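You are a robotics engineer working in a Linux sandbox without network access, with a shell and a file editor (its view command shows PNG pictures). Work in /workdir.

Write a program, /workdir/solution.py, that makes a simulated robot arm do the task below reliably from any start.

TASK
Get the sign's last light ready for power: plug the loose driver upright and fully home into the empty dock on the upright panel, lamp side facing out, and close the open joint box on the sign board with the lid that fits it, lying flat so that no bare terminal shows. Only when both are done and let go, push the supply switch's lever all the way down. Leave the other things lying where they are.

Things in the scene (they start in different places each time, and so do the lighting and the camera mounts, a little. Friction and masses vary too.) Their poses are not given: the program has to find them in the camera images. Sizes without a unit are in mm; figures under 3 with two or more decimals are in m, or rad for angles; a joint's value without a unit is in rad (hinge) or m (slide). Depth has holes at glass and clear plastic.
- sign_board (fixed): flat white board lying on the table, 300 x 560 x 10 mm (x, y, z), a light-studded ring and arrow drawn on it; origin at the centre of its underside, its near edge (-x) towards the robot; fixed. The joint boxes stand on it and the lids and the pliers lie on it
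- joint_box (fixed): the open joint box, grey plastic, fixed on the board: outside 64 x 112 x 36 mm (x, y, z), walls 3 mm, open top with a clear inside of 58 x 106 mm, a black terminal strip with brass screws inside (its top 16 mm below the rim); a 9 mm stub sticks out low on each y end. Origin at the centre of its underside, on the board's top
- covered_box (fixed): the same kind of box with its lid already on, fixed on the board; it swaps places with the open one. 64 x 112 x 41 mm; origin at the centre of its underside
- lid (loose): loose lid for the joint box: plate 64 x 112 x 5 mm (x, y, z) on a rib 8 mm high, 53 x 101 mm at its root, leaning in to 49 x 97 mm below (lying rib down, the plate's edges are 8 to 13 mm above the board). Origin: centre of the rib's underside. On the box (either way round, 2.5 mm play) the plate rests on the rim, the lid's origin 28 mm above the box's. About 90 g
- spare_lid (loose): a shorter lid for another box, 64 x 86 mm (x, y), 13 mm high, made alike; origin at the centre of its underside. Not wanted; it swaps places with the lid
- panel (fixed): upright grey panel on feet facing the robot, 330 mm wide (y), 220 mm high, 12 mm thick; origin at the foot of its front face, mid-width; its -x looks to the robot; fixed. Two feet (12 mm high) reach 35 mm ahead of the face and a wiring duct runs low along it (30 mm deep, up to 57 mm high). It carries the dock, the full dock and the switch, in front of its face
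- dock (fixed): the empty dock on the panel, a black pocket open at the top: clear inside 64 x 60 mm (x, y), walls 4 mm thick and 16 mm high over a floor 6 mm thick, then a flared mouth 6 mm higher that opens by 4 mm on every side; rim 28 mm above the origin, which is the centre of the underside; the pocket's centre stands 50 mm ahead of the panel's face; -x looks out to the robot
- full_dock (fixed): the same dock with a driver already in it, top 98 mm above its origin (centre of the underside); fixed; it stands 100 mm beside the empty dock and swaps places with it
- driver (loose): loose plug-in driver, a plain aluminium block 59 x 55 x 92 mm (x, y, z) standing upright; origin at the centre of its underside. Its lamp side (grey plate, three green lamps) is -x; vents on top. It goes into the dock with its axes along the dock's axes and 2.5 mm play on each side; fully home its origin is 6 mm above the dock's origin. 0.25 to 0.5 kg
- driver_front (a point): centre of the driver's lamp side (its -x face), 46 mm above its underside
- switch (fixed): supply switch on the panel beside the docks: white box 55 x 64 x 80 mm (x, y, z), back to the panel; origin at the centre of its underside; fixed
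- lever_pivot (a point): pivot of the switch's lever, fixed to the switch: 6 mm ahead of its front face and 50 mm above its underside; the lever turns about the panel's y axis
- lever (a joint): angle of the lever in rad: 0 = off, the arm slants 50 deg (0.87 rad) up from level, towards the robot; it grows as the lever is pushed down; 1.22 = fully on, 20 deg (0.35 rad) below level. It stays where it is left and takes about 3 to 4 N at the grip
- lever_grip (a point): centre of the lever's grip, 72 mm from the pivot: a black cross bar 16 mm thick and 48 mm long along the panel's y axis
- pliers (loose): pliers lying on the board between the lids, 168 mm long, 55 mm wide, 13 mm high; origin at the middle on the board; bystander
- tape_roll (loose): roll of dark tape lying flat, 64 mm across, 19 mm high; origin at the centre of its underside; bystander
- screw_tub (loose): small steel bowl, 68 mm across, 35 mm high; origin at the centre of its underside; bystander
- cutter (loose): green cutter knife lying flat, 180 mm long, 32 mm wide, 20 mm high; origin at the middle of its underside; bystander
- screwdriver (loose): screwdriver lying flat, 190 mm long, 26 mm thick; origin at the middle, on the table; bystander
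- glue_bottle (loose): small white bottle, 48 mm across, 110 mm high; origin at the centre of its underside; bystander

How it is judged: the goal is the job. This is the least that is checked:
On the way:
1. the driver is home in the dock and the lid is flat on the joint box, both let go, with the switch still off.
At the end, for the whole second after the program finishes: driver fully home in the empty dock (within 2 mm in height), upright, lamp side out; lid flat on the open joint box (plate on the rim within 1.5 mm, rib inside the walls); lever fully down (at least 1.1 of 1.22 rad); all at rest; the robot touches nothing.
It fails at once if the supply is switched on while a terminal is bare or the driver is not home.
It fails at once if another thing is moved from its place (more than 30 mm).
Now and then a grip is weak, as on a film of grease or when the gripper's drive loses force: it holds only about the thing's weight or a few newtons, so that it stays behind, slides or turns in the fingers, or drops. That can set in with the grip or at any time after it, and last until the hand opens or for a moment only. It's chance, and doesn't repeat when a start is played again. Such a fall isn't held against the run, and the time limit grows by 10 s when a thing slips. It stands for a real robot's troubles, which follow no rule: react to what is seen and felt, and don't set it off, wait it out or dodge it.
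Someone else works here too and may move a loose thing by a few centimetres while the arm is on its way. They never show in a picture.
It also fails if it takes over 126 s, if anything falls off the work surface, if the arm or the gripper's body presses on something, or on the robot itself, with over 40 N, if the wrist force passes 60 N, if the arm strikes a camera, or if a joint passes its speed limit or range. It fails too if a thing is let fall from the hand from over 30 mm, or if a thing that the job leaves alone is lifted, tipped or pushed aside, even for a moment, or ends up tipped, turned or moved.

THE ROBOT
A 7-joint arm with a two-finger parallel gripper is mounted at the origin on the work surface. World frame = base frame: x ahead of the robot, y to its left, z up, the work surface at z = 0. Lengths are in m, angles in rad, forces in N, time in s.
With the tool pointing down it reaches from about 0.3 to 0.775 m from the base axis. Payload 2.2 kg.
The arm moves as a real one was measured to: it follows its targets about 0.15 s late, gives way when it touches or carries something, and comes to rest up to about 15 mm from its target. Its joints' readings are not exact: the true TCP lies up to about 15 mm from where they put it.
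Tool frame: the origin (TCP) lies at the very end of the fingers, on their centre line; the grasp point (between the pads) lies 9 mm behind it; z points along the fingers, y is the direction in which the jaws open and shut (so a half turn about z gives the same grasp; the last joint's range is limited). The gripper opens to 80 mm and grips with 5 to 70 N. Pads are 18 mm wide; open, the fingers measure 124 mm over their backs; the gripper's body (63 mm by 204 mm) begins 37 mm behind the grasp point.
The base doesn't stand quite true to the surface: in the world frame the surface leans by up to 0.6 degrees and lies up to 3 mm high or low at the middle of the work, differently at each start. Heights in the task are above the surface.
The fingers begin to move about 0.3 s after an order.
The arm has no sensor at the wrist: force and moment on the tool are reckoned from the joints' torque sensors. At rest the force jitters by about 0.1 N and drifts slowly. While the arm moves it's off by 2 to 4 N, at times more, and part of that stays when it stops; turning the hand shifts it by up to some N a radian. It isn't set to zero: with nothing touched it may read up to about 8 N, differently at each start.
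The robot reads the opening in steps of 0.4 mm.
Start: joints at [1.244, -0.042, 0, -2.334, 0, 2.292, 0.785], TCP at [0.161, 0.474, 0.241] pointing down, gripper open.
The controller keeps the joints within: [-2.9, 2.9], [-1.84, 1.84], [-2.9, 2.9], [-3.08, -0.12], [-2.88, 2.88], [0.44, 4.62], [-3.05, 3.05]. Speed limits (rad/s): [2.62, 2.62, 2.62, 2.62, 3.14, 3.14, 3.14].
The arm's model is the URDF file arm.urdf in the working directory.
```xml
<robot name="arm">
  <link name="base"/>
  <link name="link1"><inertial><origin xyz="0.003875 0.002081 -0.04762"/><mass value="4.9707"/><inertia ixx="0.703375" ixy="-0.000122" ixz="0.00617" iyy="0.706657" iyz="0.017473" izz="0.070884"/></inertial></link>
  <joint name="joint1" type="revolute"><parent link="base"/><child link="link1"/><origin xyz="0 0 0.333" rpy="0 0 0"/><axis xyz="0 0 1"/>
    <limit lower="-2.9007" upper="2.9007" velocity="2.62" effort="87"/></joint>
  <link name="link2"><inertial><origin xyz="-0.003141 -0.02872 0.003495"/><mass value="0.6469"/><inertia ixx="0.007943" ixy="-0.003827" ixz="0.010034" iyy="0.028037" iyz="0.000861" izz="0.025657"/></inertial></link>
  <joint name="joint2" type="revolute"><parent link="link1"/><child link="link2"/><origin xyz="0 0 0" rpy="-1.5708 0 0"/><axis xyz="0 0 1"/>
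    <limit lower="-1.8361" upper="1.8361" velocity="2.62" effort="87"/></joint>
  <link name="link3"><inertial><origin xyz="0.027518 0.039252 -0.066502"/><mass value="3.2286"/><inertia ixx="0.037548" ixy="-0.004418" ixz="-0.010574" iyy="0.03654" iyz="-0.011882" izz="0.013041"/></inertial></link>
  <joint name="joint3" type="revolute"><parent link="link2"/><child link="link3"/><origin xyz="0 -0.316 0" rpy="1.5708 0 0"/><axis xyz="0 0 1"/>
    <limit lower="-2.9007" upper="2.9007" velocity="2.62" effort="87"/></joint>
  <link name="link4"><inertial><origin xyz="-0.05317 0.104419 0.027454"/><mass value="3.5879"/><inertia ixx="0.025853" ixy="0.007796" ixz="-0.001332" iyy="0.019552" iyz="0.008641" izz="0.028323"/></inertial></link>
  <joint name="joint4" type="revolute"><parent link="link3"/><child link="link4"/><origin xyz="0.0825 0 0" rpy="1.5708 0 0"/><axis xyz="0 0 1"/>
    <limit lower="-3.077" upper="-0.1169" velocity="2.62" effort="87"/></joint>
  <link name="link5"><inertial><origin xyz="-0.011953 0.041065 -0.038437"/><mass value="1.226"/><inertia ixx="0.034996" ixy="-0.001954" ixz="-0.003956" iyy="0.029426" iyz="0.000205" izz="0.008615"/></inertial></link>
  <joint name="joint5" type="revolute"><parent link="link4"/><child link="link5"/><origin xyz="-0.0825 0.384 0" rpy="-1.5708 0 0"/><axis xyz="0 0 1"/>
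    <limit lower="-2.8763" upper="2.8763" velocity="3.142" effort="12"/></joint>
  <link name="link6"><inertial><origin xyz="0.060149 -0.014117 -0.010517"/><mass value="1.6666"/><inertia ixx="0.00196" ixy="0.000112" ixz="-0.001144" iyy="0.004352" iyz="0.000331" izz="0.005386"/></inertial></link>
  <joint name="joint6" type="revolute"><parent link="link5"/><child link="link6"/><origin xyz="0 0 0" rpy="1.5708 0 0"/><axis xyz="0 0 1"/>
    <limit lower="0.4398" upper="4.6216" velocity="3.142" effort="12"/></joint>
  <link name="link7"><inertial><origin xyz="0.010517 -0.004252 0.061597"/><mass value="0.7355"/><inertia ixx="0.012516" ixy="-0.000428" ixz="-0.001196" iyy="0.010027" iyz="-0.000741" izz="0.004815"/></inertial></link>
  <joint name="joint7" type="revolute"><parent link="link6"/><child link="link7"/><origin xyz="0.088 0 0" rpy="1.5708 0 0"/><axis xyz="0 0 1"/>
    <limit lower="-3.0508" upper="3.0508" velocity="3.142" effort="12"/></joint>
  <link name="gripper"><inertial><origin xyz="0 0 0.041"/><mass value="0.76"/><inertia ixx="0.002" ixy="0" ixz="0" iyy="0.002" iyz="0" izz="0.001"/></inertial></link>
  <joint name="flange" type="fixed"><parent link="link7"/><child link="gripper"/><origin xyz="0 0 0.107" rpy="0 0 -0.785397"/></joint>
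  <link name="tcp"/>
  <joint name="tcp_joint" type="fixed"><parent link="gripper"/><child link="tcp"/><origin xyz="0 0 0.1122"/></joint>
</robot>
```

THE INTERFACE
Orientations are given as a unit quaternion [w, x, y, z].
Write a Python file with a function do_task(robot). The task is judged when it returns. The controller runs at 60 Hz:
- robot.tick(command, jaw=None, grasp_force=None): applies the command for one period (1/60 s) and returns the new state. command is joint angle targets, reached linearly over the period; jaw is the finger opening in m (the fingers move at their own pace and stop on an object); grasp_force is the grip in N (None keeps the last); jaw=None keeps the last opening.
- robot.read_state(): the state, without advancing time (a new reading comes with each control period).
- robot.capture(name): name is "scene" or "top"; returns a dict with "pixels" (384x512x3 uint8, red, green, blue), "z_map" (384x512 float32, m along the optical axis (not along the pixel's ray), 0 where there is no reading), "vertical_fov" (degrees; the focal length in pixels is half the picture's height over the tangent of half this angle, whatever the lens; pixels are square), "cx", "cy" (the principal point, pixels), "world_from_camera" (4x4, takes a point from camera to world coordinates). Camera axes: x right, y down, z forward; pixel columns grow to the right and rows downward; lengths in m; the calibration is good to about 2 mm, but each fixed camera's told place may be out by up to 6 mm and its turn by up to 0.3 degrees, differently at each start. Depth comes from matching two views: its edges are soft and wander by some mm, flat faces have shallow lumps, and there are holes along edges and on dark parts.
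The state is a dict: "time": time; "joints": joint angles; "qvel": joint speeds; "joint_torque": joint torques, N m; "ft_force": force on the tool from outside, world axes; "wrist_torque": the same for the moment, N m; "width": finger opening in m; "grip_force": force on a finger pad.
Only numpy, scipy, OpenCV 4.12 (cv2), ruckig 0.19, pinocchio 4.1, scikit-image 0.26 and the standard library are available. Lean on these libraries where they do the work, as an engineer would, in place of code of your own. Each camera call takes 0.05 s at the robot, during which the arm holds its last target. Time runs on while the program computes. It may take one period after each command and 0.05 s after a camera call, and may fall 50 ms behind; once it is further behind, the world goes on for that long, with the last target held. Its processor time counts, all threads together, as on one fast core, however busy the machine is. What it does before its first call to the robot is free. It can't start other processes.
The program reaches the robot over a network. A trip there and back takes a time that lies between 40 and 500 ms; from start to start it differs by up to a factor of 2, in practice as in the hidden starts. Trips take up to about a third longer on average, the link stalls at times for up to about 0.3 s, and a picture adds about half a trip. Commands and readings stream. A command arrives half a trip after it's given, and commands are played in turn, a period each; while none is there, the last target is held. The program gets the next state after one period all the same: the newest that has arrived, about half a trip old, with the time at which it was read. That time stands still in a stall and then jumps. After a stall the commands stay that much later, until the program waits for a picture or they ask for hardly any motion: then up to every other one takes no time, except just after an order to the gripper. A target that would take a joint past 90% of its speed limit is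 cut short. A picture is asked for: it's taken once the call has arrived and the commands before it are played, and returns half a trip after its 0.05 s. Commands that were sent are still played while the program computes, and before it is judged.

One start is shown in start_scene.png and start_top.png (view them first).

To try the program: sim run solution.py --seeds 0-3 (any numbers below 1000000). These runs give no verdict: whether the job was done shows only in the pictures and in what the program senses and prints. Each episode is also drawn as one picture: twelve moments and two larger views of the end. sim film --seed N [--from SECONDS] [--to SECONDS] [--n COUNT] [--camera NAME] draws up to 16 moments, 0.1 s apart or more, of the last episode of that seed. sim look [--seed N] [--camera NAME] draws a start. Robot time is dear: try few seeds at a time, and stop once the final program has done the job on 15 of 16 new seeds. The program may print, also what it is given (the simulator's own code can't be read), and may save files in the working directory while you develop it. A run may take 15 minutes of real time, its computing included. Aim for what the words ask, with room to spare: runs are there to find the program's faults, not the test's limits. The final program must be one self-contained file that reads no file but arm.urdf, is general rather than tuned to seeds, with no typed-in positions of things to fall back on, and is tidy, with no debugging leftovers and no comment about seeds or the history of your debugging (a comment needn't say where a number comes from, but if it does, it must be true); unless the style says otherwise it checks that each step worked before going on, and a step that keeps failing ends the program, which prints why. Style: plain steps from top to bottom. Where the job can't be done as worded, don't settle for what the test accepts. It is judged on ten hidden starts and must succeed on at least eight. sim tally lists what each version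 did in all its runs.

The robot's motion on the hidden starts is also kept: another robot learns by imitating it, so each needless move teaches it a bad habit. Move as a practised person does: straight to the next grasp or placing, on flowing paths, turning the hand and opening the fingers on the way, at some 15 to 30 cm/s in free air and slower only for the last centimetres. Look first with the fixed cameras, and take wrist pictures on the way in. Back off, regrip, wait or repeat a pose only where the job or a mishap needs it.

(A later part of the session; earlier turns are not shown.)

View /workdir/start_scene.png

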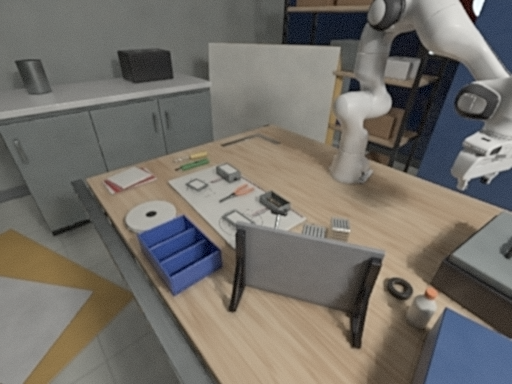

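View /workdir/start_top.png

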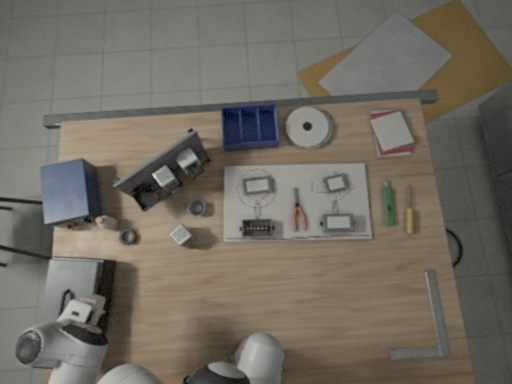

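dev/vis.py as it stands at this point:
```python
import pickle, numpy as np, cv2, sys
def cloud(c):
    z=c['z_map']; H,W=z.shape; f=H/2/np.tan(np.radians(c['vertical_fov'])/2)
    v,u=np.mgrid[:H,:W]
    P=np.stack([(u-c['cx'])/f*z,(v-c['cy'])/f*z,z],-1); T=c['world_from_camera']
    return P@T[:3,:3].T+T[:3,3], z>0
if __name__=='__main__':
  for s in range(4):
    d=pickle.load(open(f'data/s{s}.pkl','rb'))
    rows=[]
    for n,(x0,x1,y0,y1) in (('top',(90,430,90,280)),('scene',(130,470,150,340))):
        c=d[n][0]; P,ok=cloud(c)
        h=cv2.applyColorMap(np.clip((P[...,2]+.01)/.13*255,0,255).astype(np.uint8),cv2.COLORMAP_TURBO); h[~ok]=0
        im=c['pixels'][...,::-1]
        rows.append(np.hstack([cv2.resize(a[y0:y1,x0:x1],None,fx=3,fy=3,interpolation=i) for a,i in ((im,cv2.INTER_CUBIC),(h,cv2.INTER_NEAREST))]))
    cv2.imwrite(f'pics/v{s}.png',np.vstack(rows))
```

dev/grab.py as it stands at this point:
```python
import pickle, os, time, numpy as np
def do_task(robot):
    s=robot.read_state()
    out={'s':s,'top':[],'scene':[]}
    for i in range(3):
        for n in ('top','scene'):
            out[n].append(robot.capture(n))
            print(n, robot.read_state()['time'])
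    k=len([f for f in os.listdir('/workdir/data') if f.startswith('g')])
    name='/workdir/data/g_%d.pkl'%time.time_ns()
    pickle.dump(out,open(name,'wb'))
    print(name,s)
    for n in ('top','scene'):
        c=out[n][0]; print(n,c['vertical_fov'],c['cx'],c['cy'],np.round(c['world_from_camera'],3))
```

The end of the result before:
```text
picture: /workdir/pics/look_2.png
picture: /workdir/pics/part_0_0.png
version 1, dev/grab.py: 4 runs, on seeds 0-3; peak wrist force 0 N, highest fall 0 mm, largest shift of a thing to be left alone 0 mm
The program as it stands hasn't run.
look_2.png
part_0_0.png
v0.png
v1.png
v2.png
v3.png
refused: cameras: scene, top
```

```bash
cd /workdir; cat > dev/noise.py <<'E'
import pickle, numpy as np, cv2, sys
sys.path.insert(0,'dev'); from vis import cloud
from scipy import ndimage as ni
rows=[]
for s in range(4):
    d=pickle.load(open(f'data/s{s}.pkl','rb'))
    for n in ('top','scene'):
        Ps=[cloud(c) for c in d[n]]
        P,ok=Ps[0]
        m=ok&Ps[1][1]&(abs(P[...,2])<.02)&(P[...,0]>.1)&(P[...,0]<.33)&(P[...,1]>-.55)&(P[...,1]<.3)|ok&Ps[1][1]&(abs(P[...,2])<.02)&(P[...,0]>.1)&(P[...,0]<.85)&(P[...,1]>.13)&(P[...,1]<.55)
        out=[]
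        for P_,_ in Ps:
            mm=m&_
            for i in range(4):
                A=np.c_[P_[mm][:,:2]-[.45,0],np.ones(mm.sum())]; w=np.linalg.lstsq(A,P_[mm][:,2],rcond=None)[0]
                r=P_[...,2]-(P_[...,0]-.45)*w[0]-P_[...,1]*w[1]-w[2]; mm=m&_&(abs(r)<.006)
            out.append(r); print(s,n,np.round(w*1000,1),r[mm].std().round(4))
        a,b=[ni.gaussian_filter(np.where(m&(abs(o)<.008),o,0),3)[m] for o in out[:2]]
        print('  lump std',a.std().round(4),'corr',np.corrcoef(a,b)[0,1].round(2),'rgb noise',(d[n][0]['pixels'].astype(float)-d[n][1]['pixels']).std()/1.414)
        if s==0:
            rows.append(np.hstack([cv2.applyColorMap(np.clip((o+.01)/.03*255,0,255).astype(np.uint8),cv2.COLORMAP_TURBO) for o in out]))
cv2.imwrite('pics/n.png',np.vstack(rows))
d=pickle.load(open(f'data/s3.pkl','rb'))
im=np.mean([c['pixels'] for c in d['top']],0)[...,::-1].astype(np.uint8)
cv2.imwrite('pics/z.png',cv2.resize(im[105:235,110:230],None,fx=8,fy=8,interpolation=cv2.INTER_CUBIC))
E
python dev/noise.py
```

View /workdir/pics/n.png

View /workdir/pics/z.png

```text
0 top [0.4 6.  4.4] 0.0028
0 top [-1.   6.8  4.1] 0.0028
0 top [0.2 6.5 4.3] 0.0028
  lump std 0.0012 corr 0.66 rgb noise 1.9752613040142313
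0 scene [-5.1 10.3  5.7] 0.0019
0 scene [-4.2  9.9  5.7] 0.0019
0 scene [-4.8 10.   5.7] 0.0019
  lump std 0.0009 corr 0.67 rgb noise 2.431509859474756
1 top [-9.3  4.3  1.4] 0.0028
1 top [-9.1  4.6  1.4] 0.0028
1 top [-8.9  4.2  1.3] 0.0028
  lump std 0.0012 corr 0.56 rgb noise 1.9685232845986755
1 scene [-8.1  2.1 -7.3] 0.0019
1 scene [-8.2  3.2 -7.8] 0.0019
1 scene [-8.2  2.7 -7.6] 0.0019
  lump std 0.0009 corr 0.68 rgb noise 2.5079031455765337
2 top [6.3 6.9 5.4] 0.0028
2 top [6.  7.6 5.4] 0.0028
2 top [5.2 7.1 5.3] 0.0028
  lump std 0.0013 corr 0.55 rgb noise 2.2671082497504123
2 scene [ 1.1 12.3 -7.3] 0.0019
2 scene [ 1.4 12.  -7.4] 0.0019
2 scene [ 0.9 12.  -7.2] 0.0019
  lump std 0.0009 corr 0.65 rgb noise 2.4658147349807518
3 top [10.1 -0.1 -3. ] 0.0029
3 top [ 9.5  0.  -3.2] 0.0028
3 top [ 8.7  0.1 -3.1] 0.0028
  lump std 0.0013 corr 0.63 rgb noise 2.0216180101533947
3 scene [10.3  1.1 -4.2] 0.0019
3 scene [10.7  1.  -4.3] 0.0019
3 scene [10.5  1.1 -4.4] 0.0019
  lump std 0.0009 corr 0.63 rgb noise 2.5565757725498766
```

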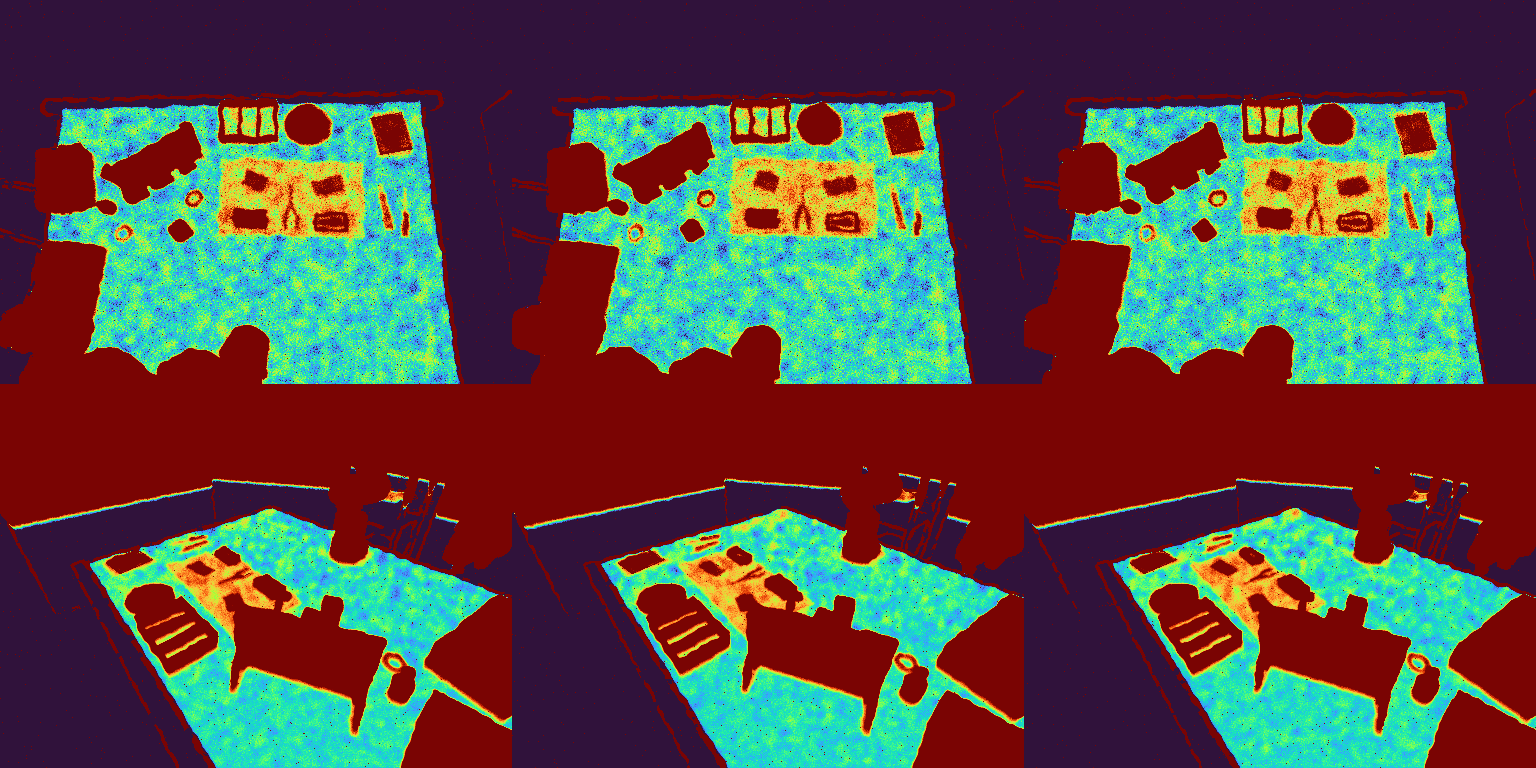

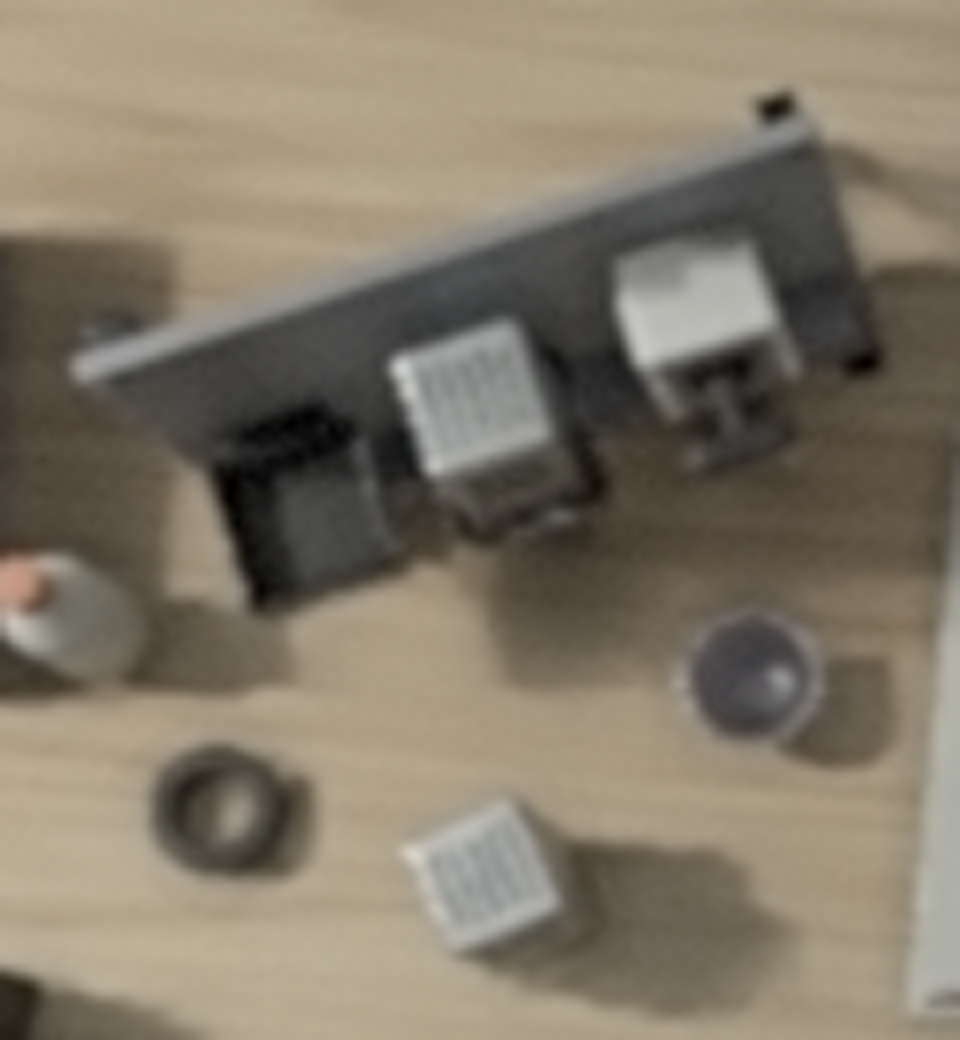

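```bash
cd /workdir; cat > dev/grab.py <<'E'
import pickle, time
def do_task(robot):
    out={'s':robot.read_state(),'top':[robot.capture('top')],'scene':[robot.capture('scene')]}
    name='/workdir/data/g_%d.pkl'%time.time_ns()
    pickle.dump(out,open(name,'wb')); print('SAVED',name)
E
cat > dev/run.sh <<'E'
#!/bin/bash
# usage: run.sh prog seeds prefix
sim run $1 --seeds $2 $4 | tee /tmp/last.txt
awk -v p=$3 '/^seed /{s=$2; sub(":","",s)} /SAVED/{system("mv " $2 " /workdir/data/" p s ".pkl")}' /tmp/last.txt
E
chmod +x dev/run.sh; dev/run.sh dev/grab.py 4-15 s | grep ^seed
cat > dev/m.py <<'E'
import pickle, numpy as np, cv2
T=[]
for s in range(16):
    d=pickle.load(open(f'data/s{s}.pkl','rb'))
    T.append(cv2.resize(d['top'][0]['pixels'][110:260,100:380,::-1],None,fx=1.8,fy=1.8,interpolation=cv2.INTER_CUBIC))
cv2.imwrite('pics/m.png',np.vstack([np.hstack(T[i:i+4]) for i in range(0,16,4)]))
T=[]
for s in range(16):
    d=pickle.load(open(f'data/s{s}.pkl','rb'))
    T.append(cv2.resize(d['scene'][0]['pixels'][185:265,255:380,::-1],None,fx=4,fy=4,interpolation=cv2.INTER_CUBIC))
cv2.imwrite('pics/m2.png',np.vstack([np.hstack(T[i:i+4]) for i in range(0,16,4)]))
E
python dev/m.py
```

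View /workdir/pics/m.png

View /workdir/pics/m2.png

```text
seed 4: ran (1.98 s)
seed 5: ran (2.4 s, 0.12 s of it while the program computed)
seed 6: ran (2.39 s)
seed 7: ran (2.48 s, 0.12 s of it while the program computed)
seed 8: ran (2.18 s, 0.2 s of it while the program computed)
seed 9: ran (2.14 s, 0.08 s of it while the program computed)
seed 10: ran (2.02 s)
seed 11: ran (2.22 s)
seed 12: ran (1.94 s)
seed 13: ran (2.4 s)
seed 14: ran (2.07 s)
seed 15: ran (2.4 s)
```

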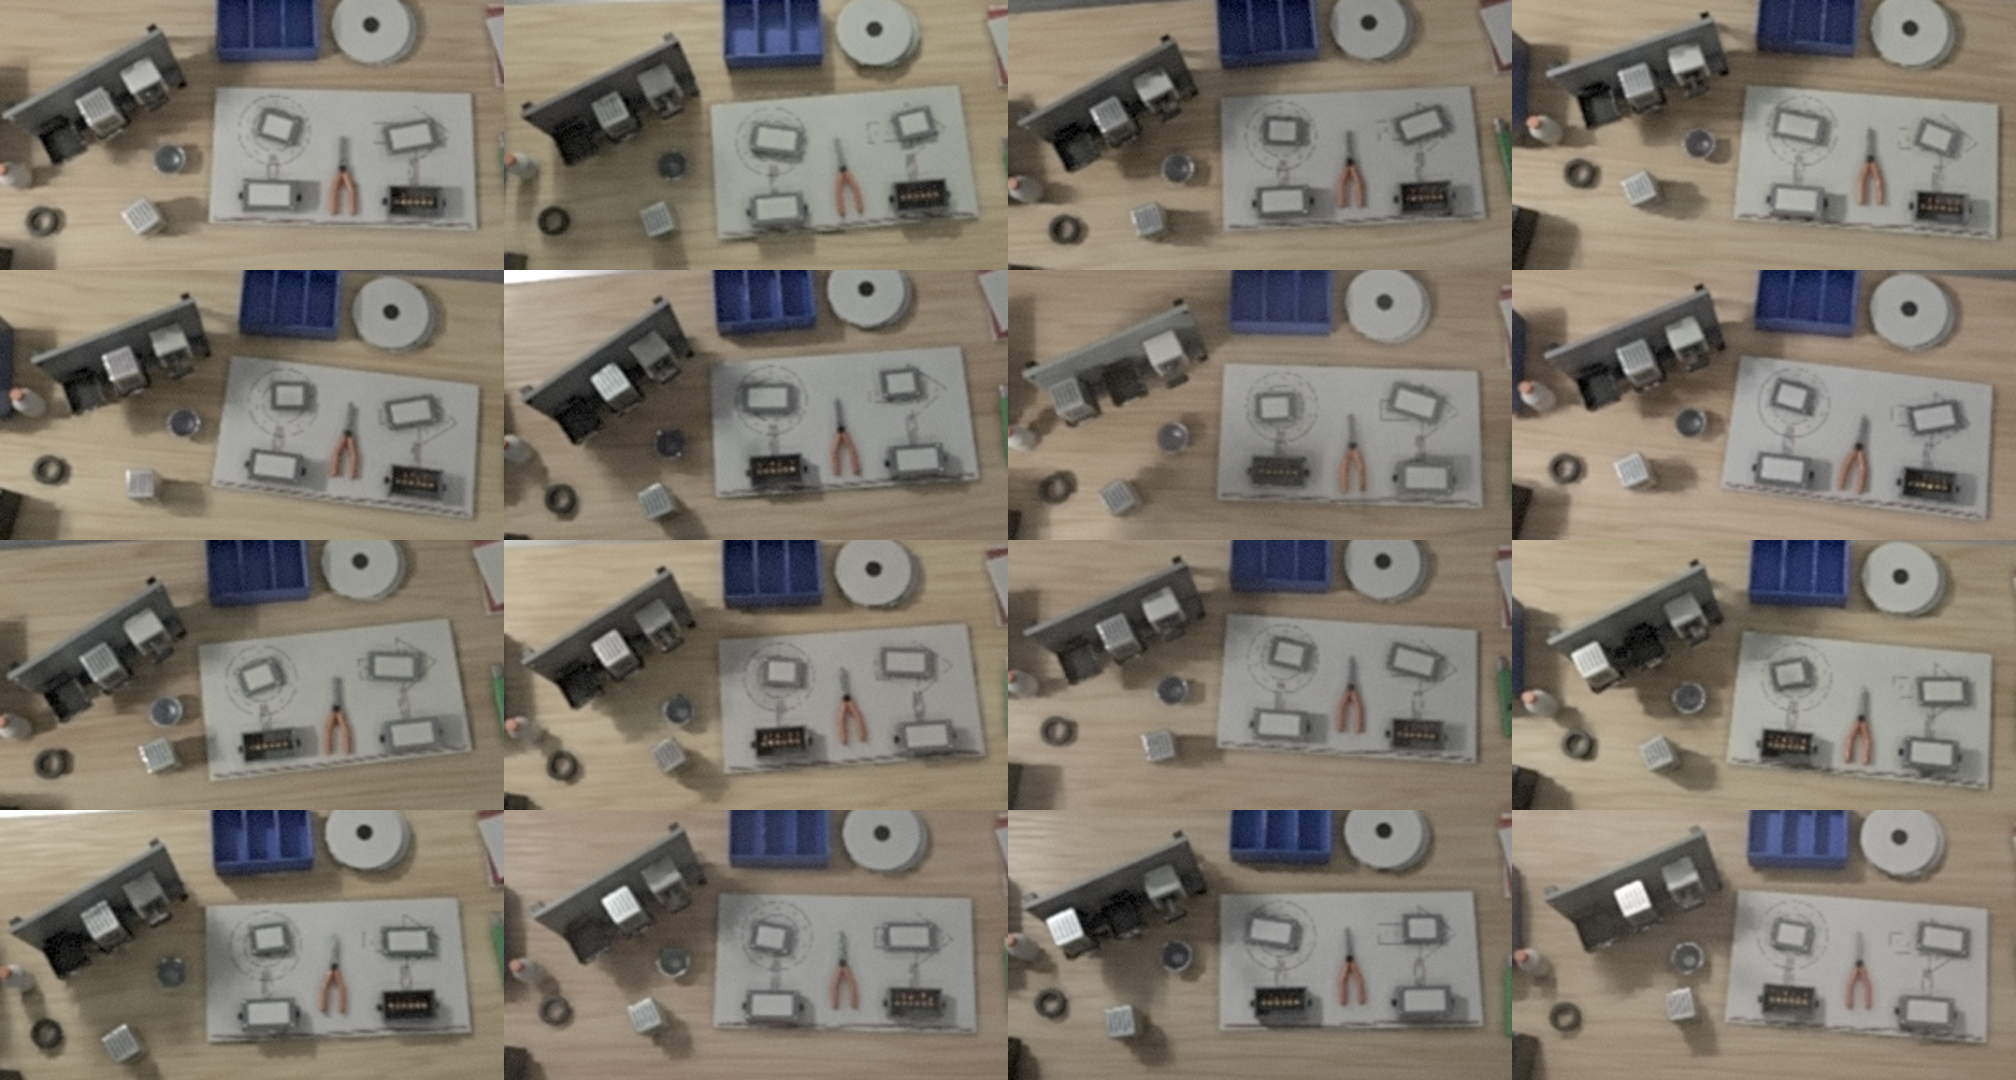

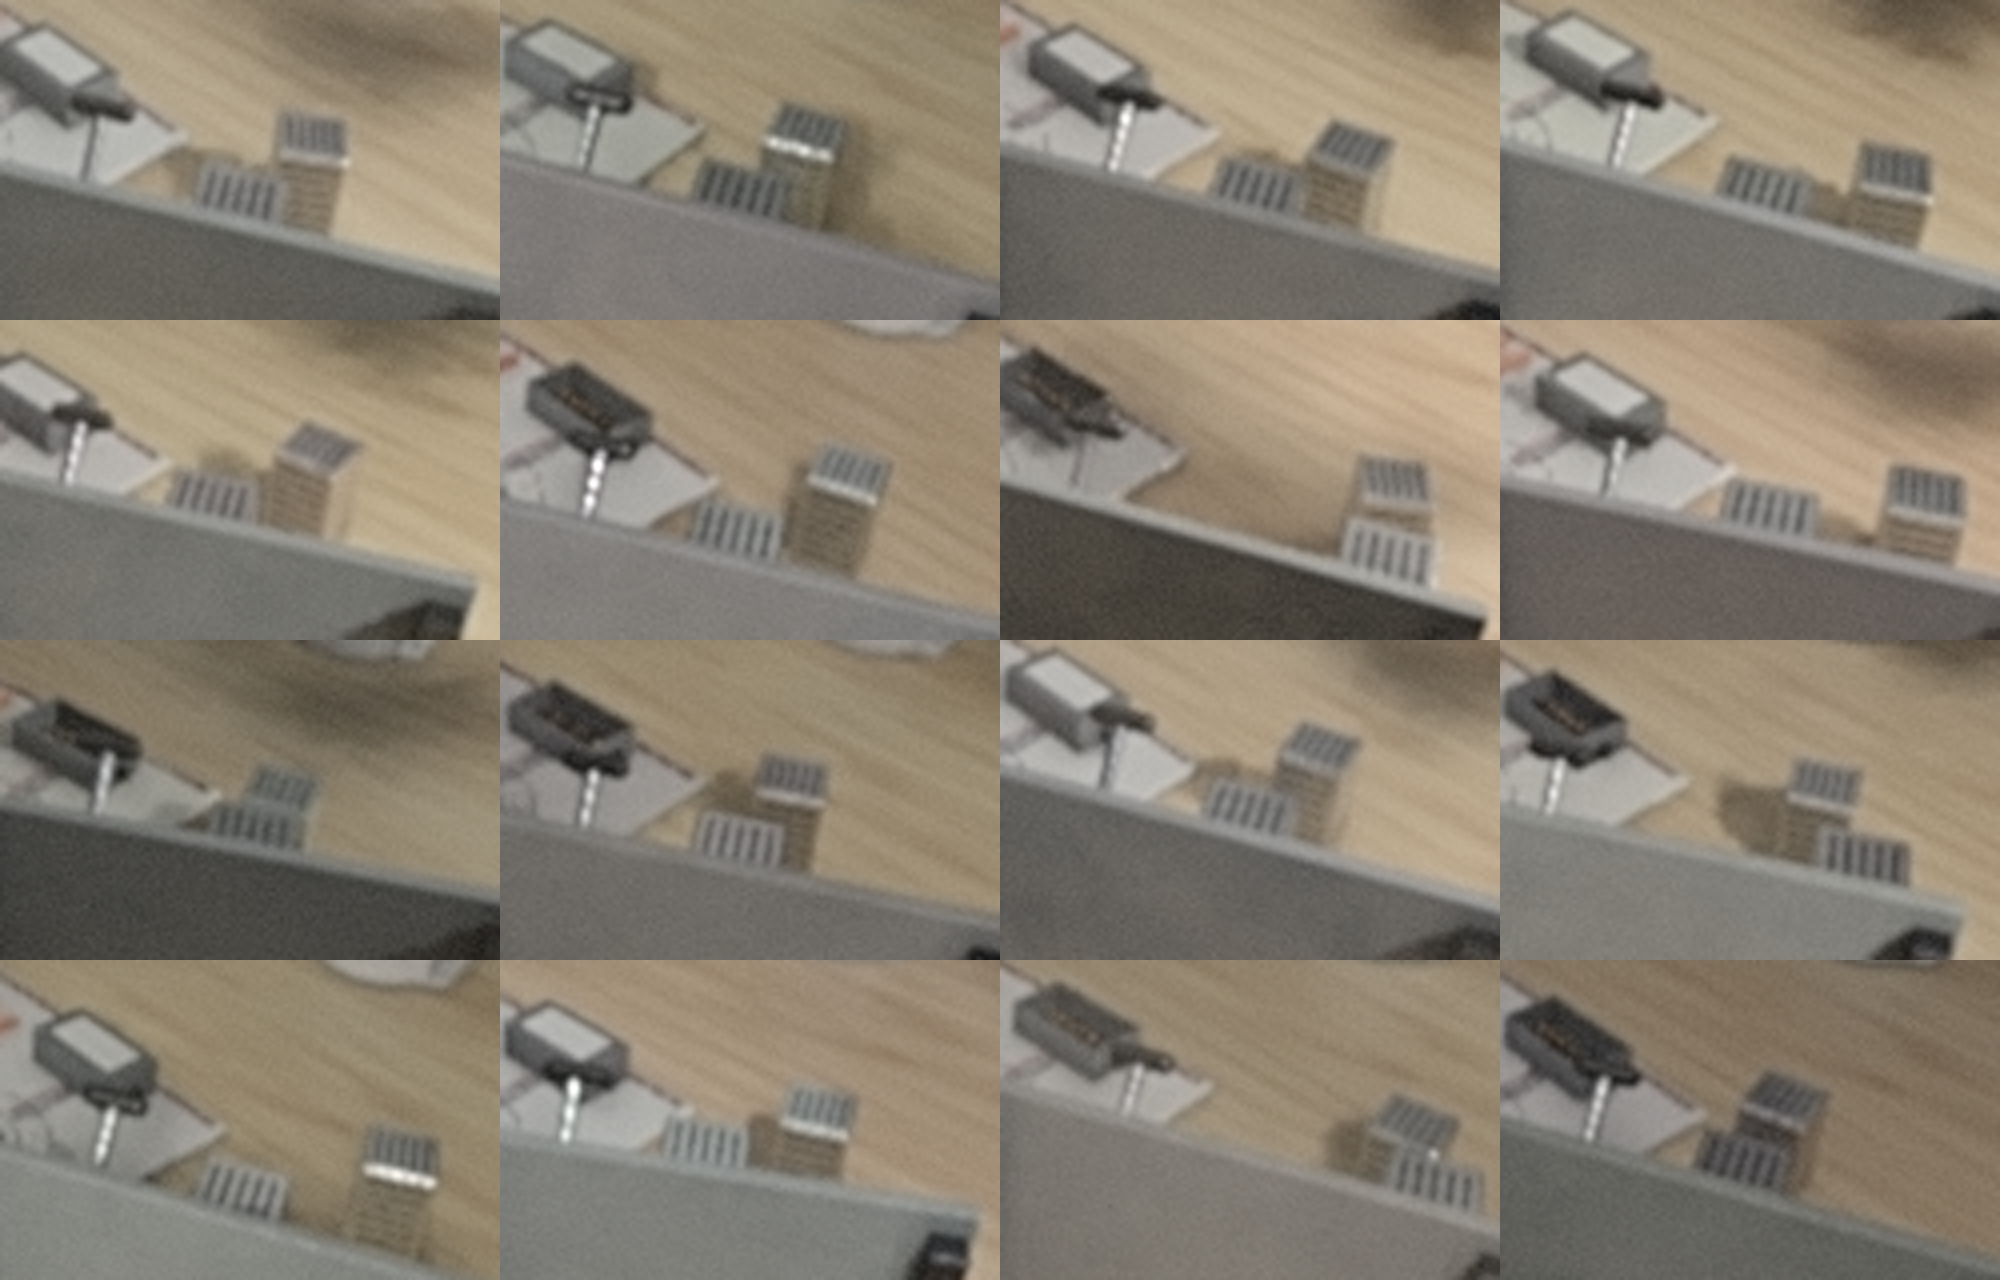

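```bash
cd /workdir; cat > dev/geo.py <<'E'
import pickle, numpy as np, cv2, sys
sys.path.insert(0,'dev'); from vis import cloud
from scipy import ndimage as ni
def level(P,ok):
    m=ok&(abs(P[...,2])<.02)&((P[...,0]>.1)&(P[...,0]<.33)&(P[...,1]>-.55)&(P[...,1]<.3)|(P[...,0]>.1)&(P[...,0]<.85)&(P[...,1]>.13)&(P[...,1]<.55))
    mm=m
    for i in range(4):
        A=np.c_[P[mm][:,:2],np.ones(mm.sum())]; w=np.linalg.lstsq(A,P[mm][:,2],rcond=None)[0]
        r=P[...,2]-P[...,0]*w[0]-P[...,1]*w[1]-w[2]; mm=m&(abs(r)<.006)
    n=np.array([-w[0],-w[1],1]);n/=np.linalg.norm(n)
    x=np.array([1,0,0.]);x-=n*(x@n);x/=np.linalg.norm(x);R=np.array([x,np.cross(n,x),n])
    return (P-[0,0,w[2]])@R.T
ims=[np.zeros((640,900,3),np.uint8) for _ in range(4)]
for s in range(16):
    d=pickle.load(open(f'data/s{s}.pkl','rb'))
    for k,n in enumerate(('top','scene')):
        P,ok=cloud(d[n][0]);P=level(P,ok)
        m=ok&(P[...,0]>.5)&(P[...,0]<.9)&(P[...,1]>.05)&(P[...,1]<.55)&(P[...,2]>.208)&(P[...,2]<.226)
        l,c=ni.label(ni.binary_dilation(m)); m&=l==np.argmax(np.bincount(l[m]))
        Q=P[m][:,:2]; mm=np.ones(len(Q),bool)
        for i in range(5):
            c=Q[mm].mean(0);V=np.linalg.svd(Q[mm]-c,full_matrices=False)[2]; mm=abs((Q-c)@V[1])<max(.03-.008*i,.01)
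        ex=V[1]*np.sign(V[1][0]);ey=np.array([-ex[1],ex[0]]);t=(Q[mm]-c)@ey;c=c+ey*(t.max()+t.min())/2
        L=np.c_[(P[ok][:,:2]-c)@ex,(P[ok][:,:2]-c)@ey,P[ok][:,2]];col=d[n][0]['pixels'][ok][:,::-1]
        def top(x0,x1,y0,y1):
            z=L[(L[:,0]>x0)&(L[:,0]<x1)&(L[:,1]>y0)&(L[:,1]<y1)&(L[:,2]>.07)][:,2]
            return np.median(z).round(4) if len(z) else None
        print(s,n,c.round(3),np.degrees(np.arctan2(ex[1],ex[0])).round(1),(t.max()-t.min()).round(3),[top(-.07,-.04,y-.015,y+.015) for y in (.11,.01)],top(-.05,-.02,-.11,-.08))
        m=(abs(L[:,1])<.22)&(L[:,0]>-.16)&(L[:,0]<.06)&(L[:,2]>.005)&(L[:,2]<.3)
        if s in(6,11,14): continue
        L=L[m];col=col[m]
        ims[k][(600-L[:,2]*2000).astype(int).clip(0,639),(450-L[:,1]*2000).astype(int)]=col
        ims[2+k][(600-L[:,2]*2000).astype(int).clip(0,639),(340+L[:,0]*2000).astype(int)]=np.where((L[:,1]<-.045)[:,None],[0,255,255],[255,100,0])
        ims[2+k][(450-L[:,1]*1400-150).astype(int).clip(0,639),(750+L[:,0]*1400).astype(int)]=cv2.applyColorMap((L[:,2]*850).astype(np.uint8)[:,None],cv2.COLORMAP_TURBO)[:,0]
cv2.imwrite('pics/g.png',np.vstack([np.hstack(ims[:2]),np.hstack(ims[2:])]))
E
python dev/geo.py
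```

View /workdir/pics/g.png

```text
0 top [0.676 0.305] 30.0 0.314 [np.float64(0.0955), np.float64(0.1874)] 0.1621
0 scene [0.671 0.309] 29.9 0.325 [np.float64(0.1914), np.float64(0.188)] 0.196
1 top [0.67  0.304] 26.7 0.31 [np.float64(0.0991), np.float64(0.1873)] 0.1647
1 scene [0.683 0.299] 25.9 0.327 [np.float64(0.1888), np.float64(0.1889)] 0.2009
2 top [0.685 0.295] 25.2 0.305 [np.float64(0.095), np.float64(0.1863)] 0.1697
2 scene [0.685 0.3  ] 25.4 0.327 [np.float64(0.1873), np.float64(0.1869)] 0.1966
3 top [0.677 0.288] 24.6 0.312 [np.float64(0.0975), np.float64(0.1886)] 0.166
3 scene [0.68  0.301] 24.9 0.325 [np.float64(0.1888), np.float64(0.1892)] 0.1968
4 top [0.669 0.294] 26.3 0.316 [np.float64(0.098), np.float64(0.1902)] 0.1641
4 scene [0.676 0.3  ] 27.5 0.324 [np.float64(0.183), np.float64(0.1885)] 0.1965
5 top [0.679 0.291] 31.5 0.312 [np.float64(0.0961), np.float64(0.1878)] 0.1625
5 scene [0.689 0.293] 31.8 0.326 [np.float64(0.179), np.float64(0.1865)] 0.196
6 top [0.671 0.285] 26.4 0.312 [np.float64(0.1879), np.float64(0.0965)] 0.1605
6 scene [0.684 0.293] 26.0 0.322 [np.float64(0.1889), np.float64(0.1676)] None
7 top [0.671 0.294] 29.7 0.307 [np.float64(0.0956), np.float64(0.1883)] 0.1579
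7 scene [0.675 0.301] 29.4 0.329 [np.float64(0.1772), np.float64(0.1891)] 0.2037
8 top [0.667 0.288] 29.4 0.306 [np.float64(0.0961), np.float64(0.1865)] 0.1692
8 scene [0.676 0.298] 29.4 0.322 [np.float64(0.1852), np.float64(0.1882)] 0.1997
9 top [0.688 0.304] 31.4 0.318 [np.float64(0.0967), np.float64(0.1895)] 0.1608
9 scene [0.683 0.307] 31.9 0.322 [np.float64(0.1868), np.float64(0.1905)] 0.2035
10 top [0.671 0.288] 26.2 0.312 [np.float64(0.0983), np.float64(0.188)] 0.1634
10 scene [0.677 0.3  ] 27.1 0.324 [None, np.float64(0.1899)] 0.1984
11 top [0.665 0.287] 31.0 0.308 [np.float64(0.1861), np.float64(0.0937)] 0.1563
11 scene [0.676 0.291] 31.8 0.329 [np.float64(0.1906), None] 0.1942
12 top [0.68 0.3 ] 27.8 0.319 [np.float64(0.0955), np.float64(0.1874)] 0.1593
12 scene [0.686 0.303] 27.9 0.324 [None, np.float64(0.1899)] 0.2004
13 top [0.688 0.291] 32.7 0.311 [np.float64(0.0943), np.float64(0.1888)] 0.1633
13 scene [0.687 0.293] 32.0 0.319 [np.float64(0.1717), np.float64(0.1874)] 0.2072
14 top [0.659 0.292] 26.5 0.314 [np.float64(0.1869), np.float64(0.096)] 0.1552
14 scene [0.671 0.296] 26.1 0.325 [np.float64(0.1867), None] 0.1997
15 top [0.677 0.297] 26.1 0.314 [np.float64(0.0958), np.float64(0.189)] 0.1624
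15 scene [0.681 0.295] 26.4 0.328 [None, np.float64(0.189)] 0.2004
```

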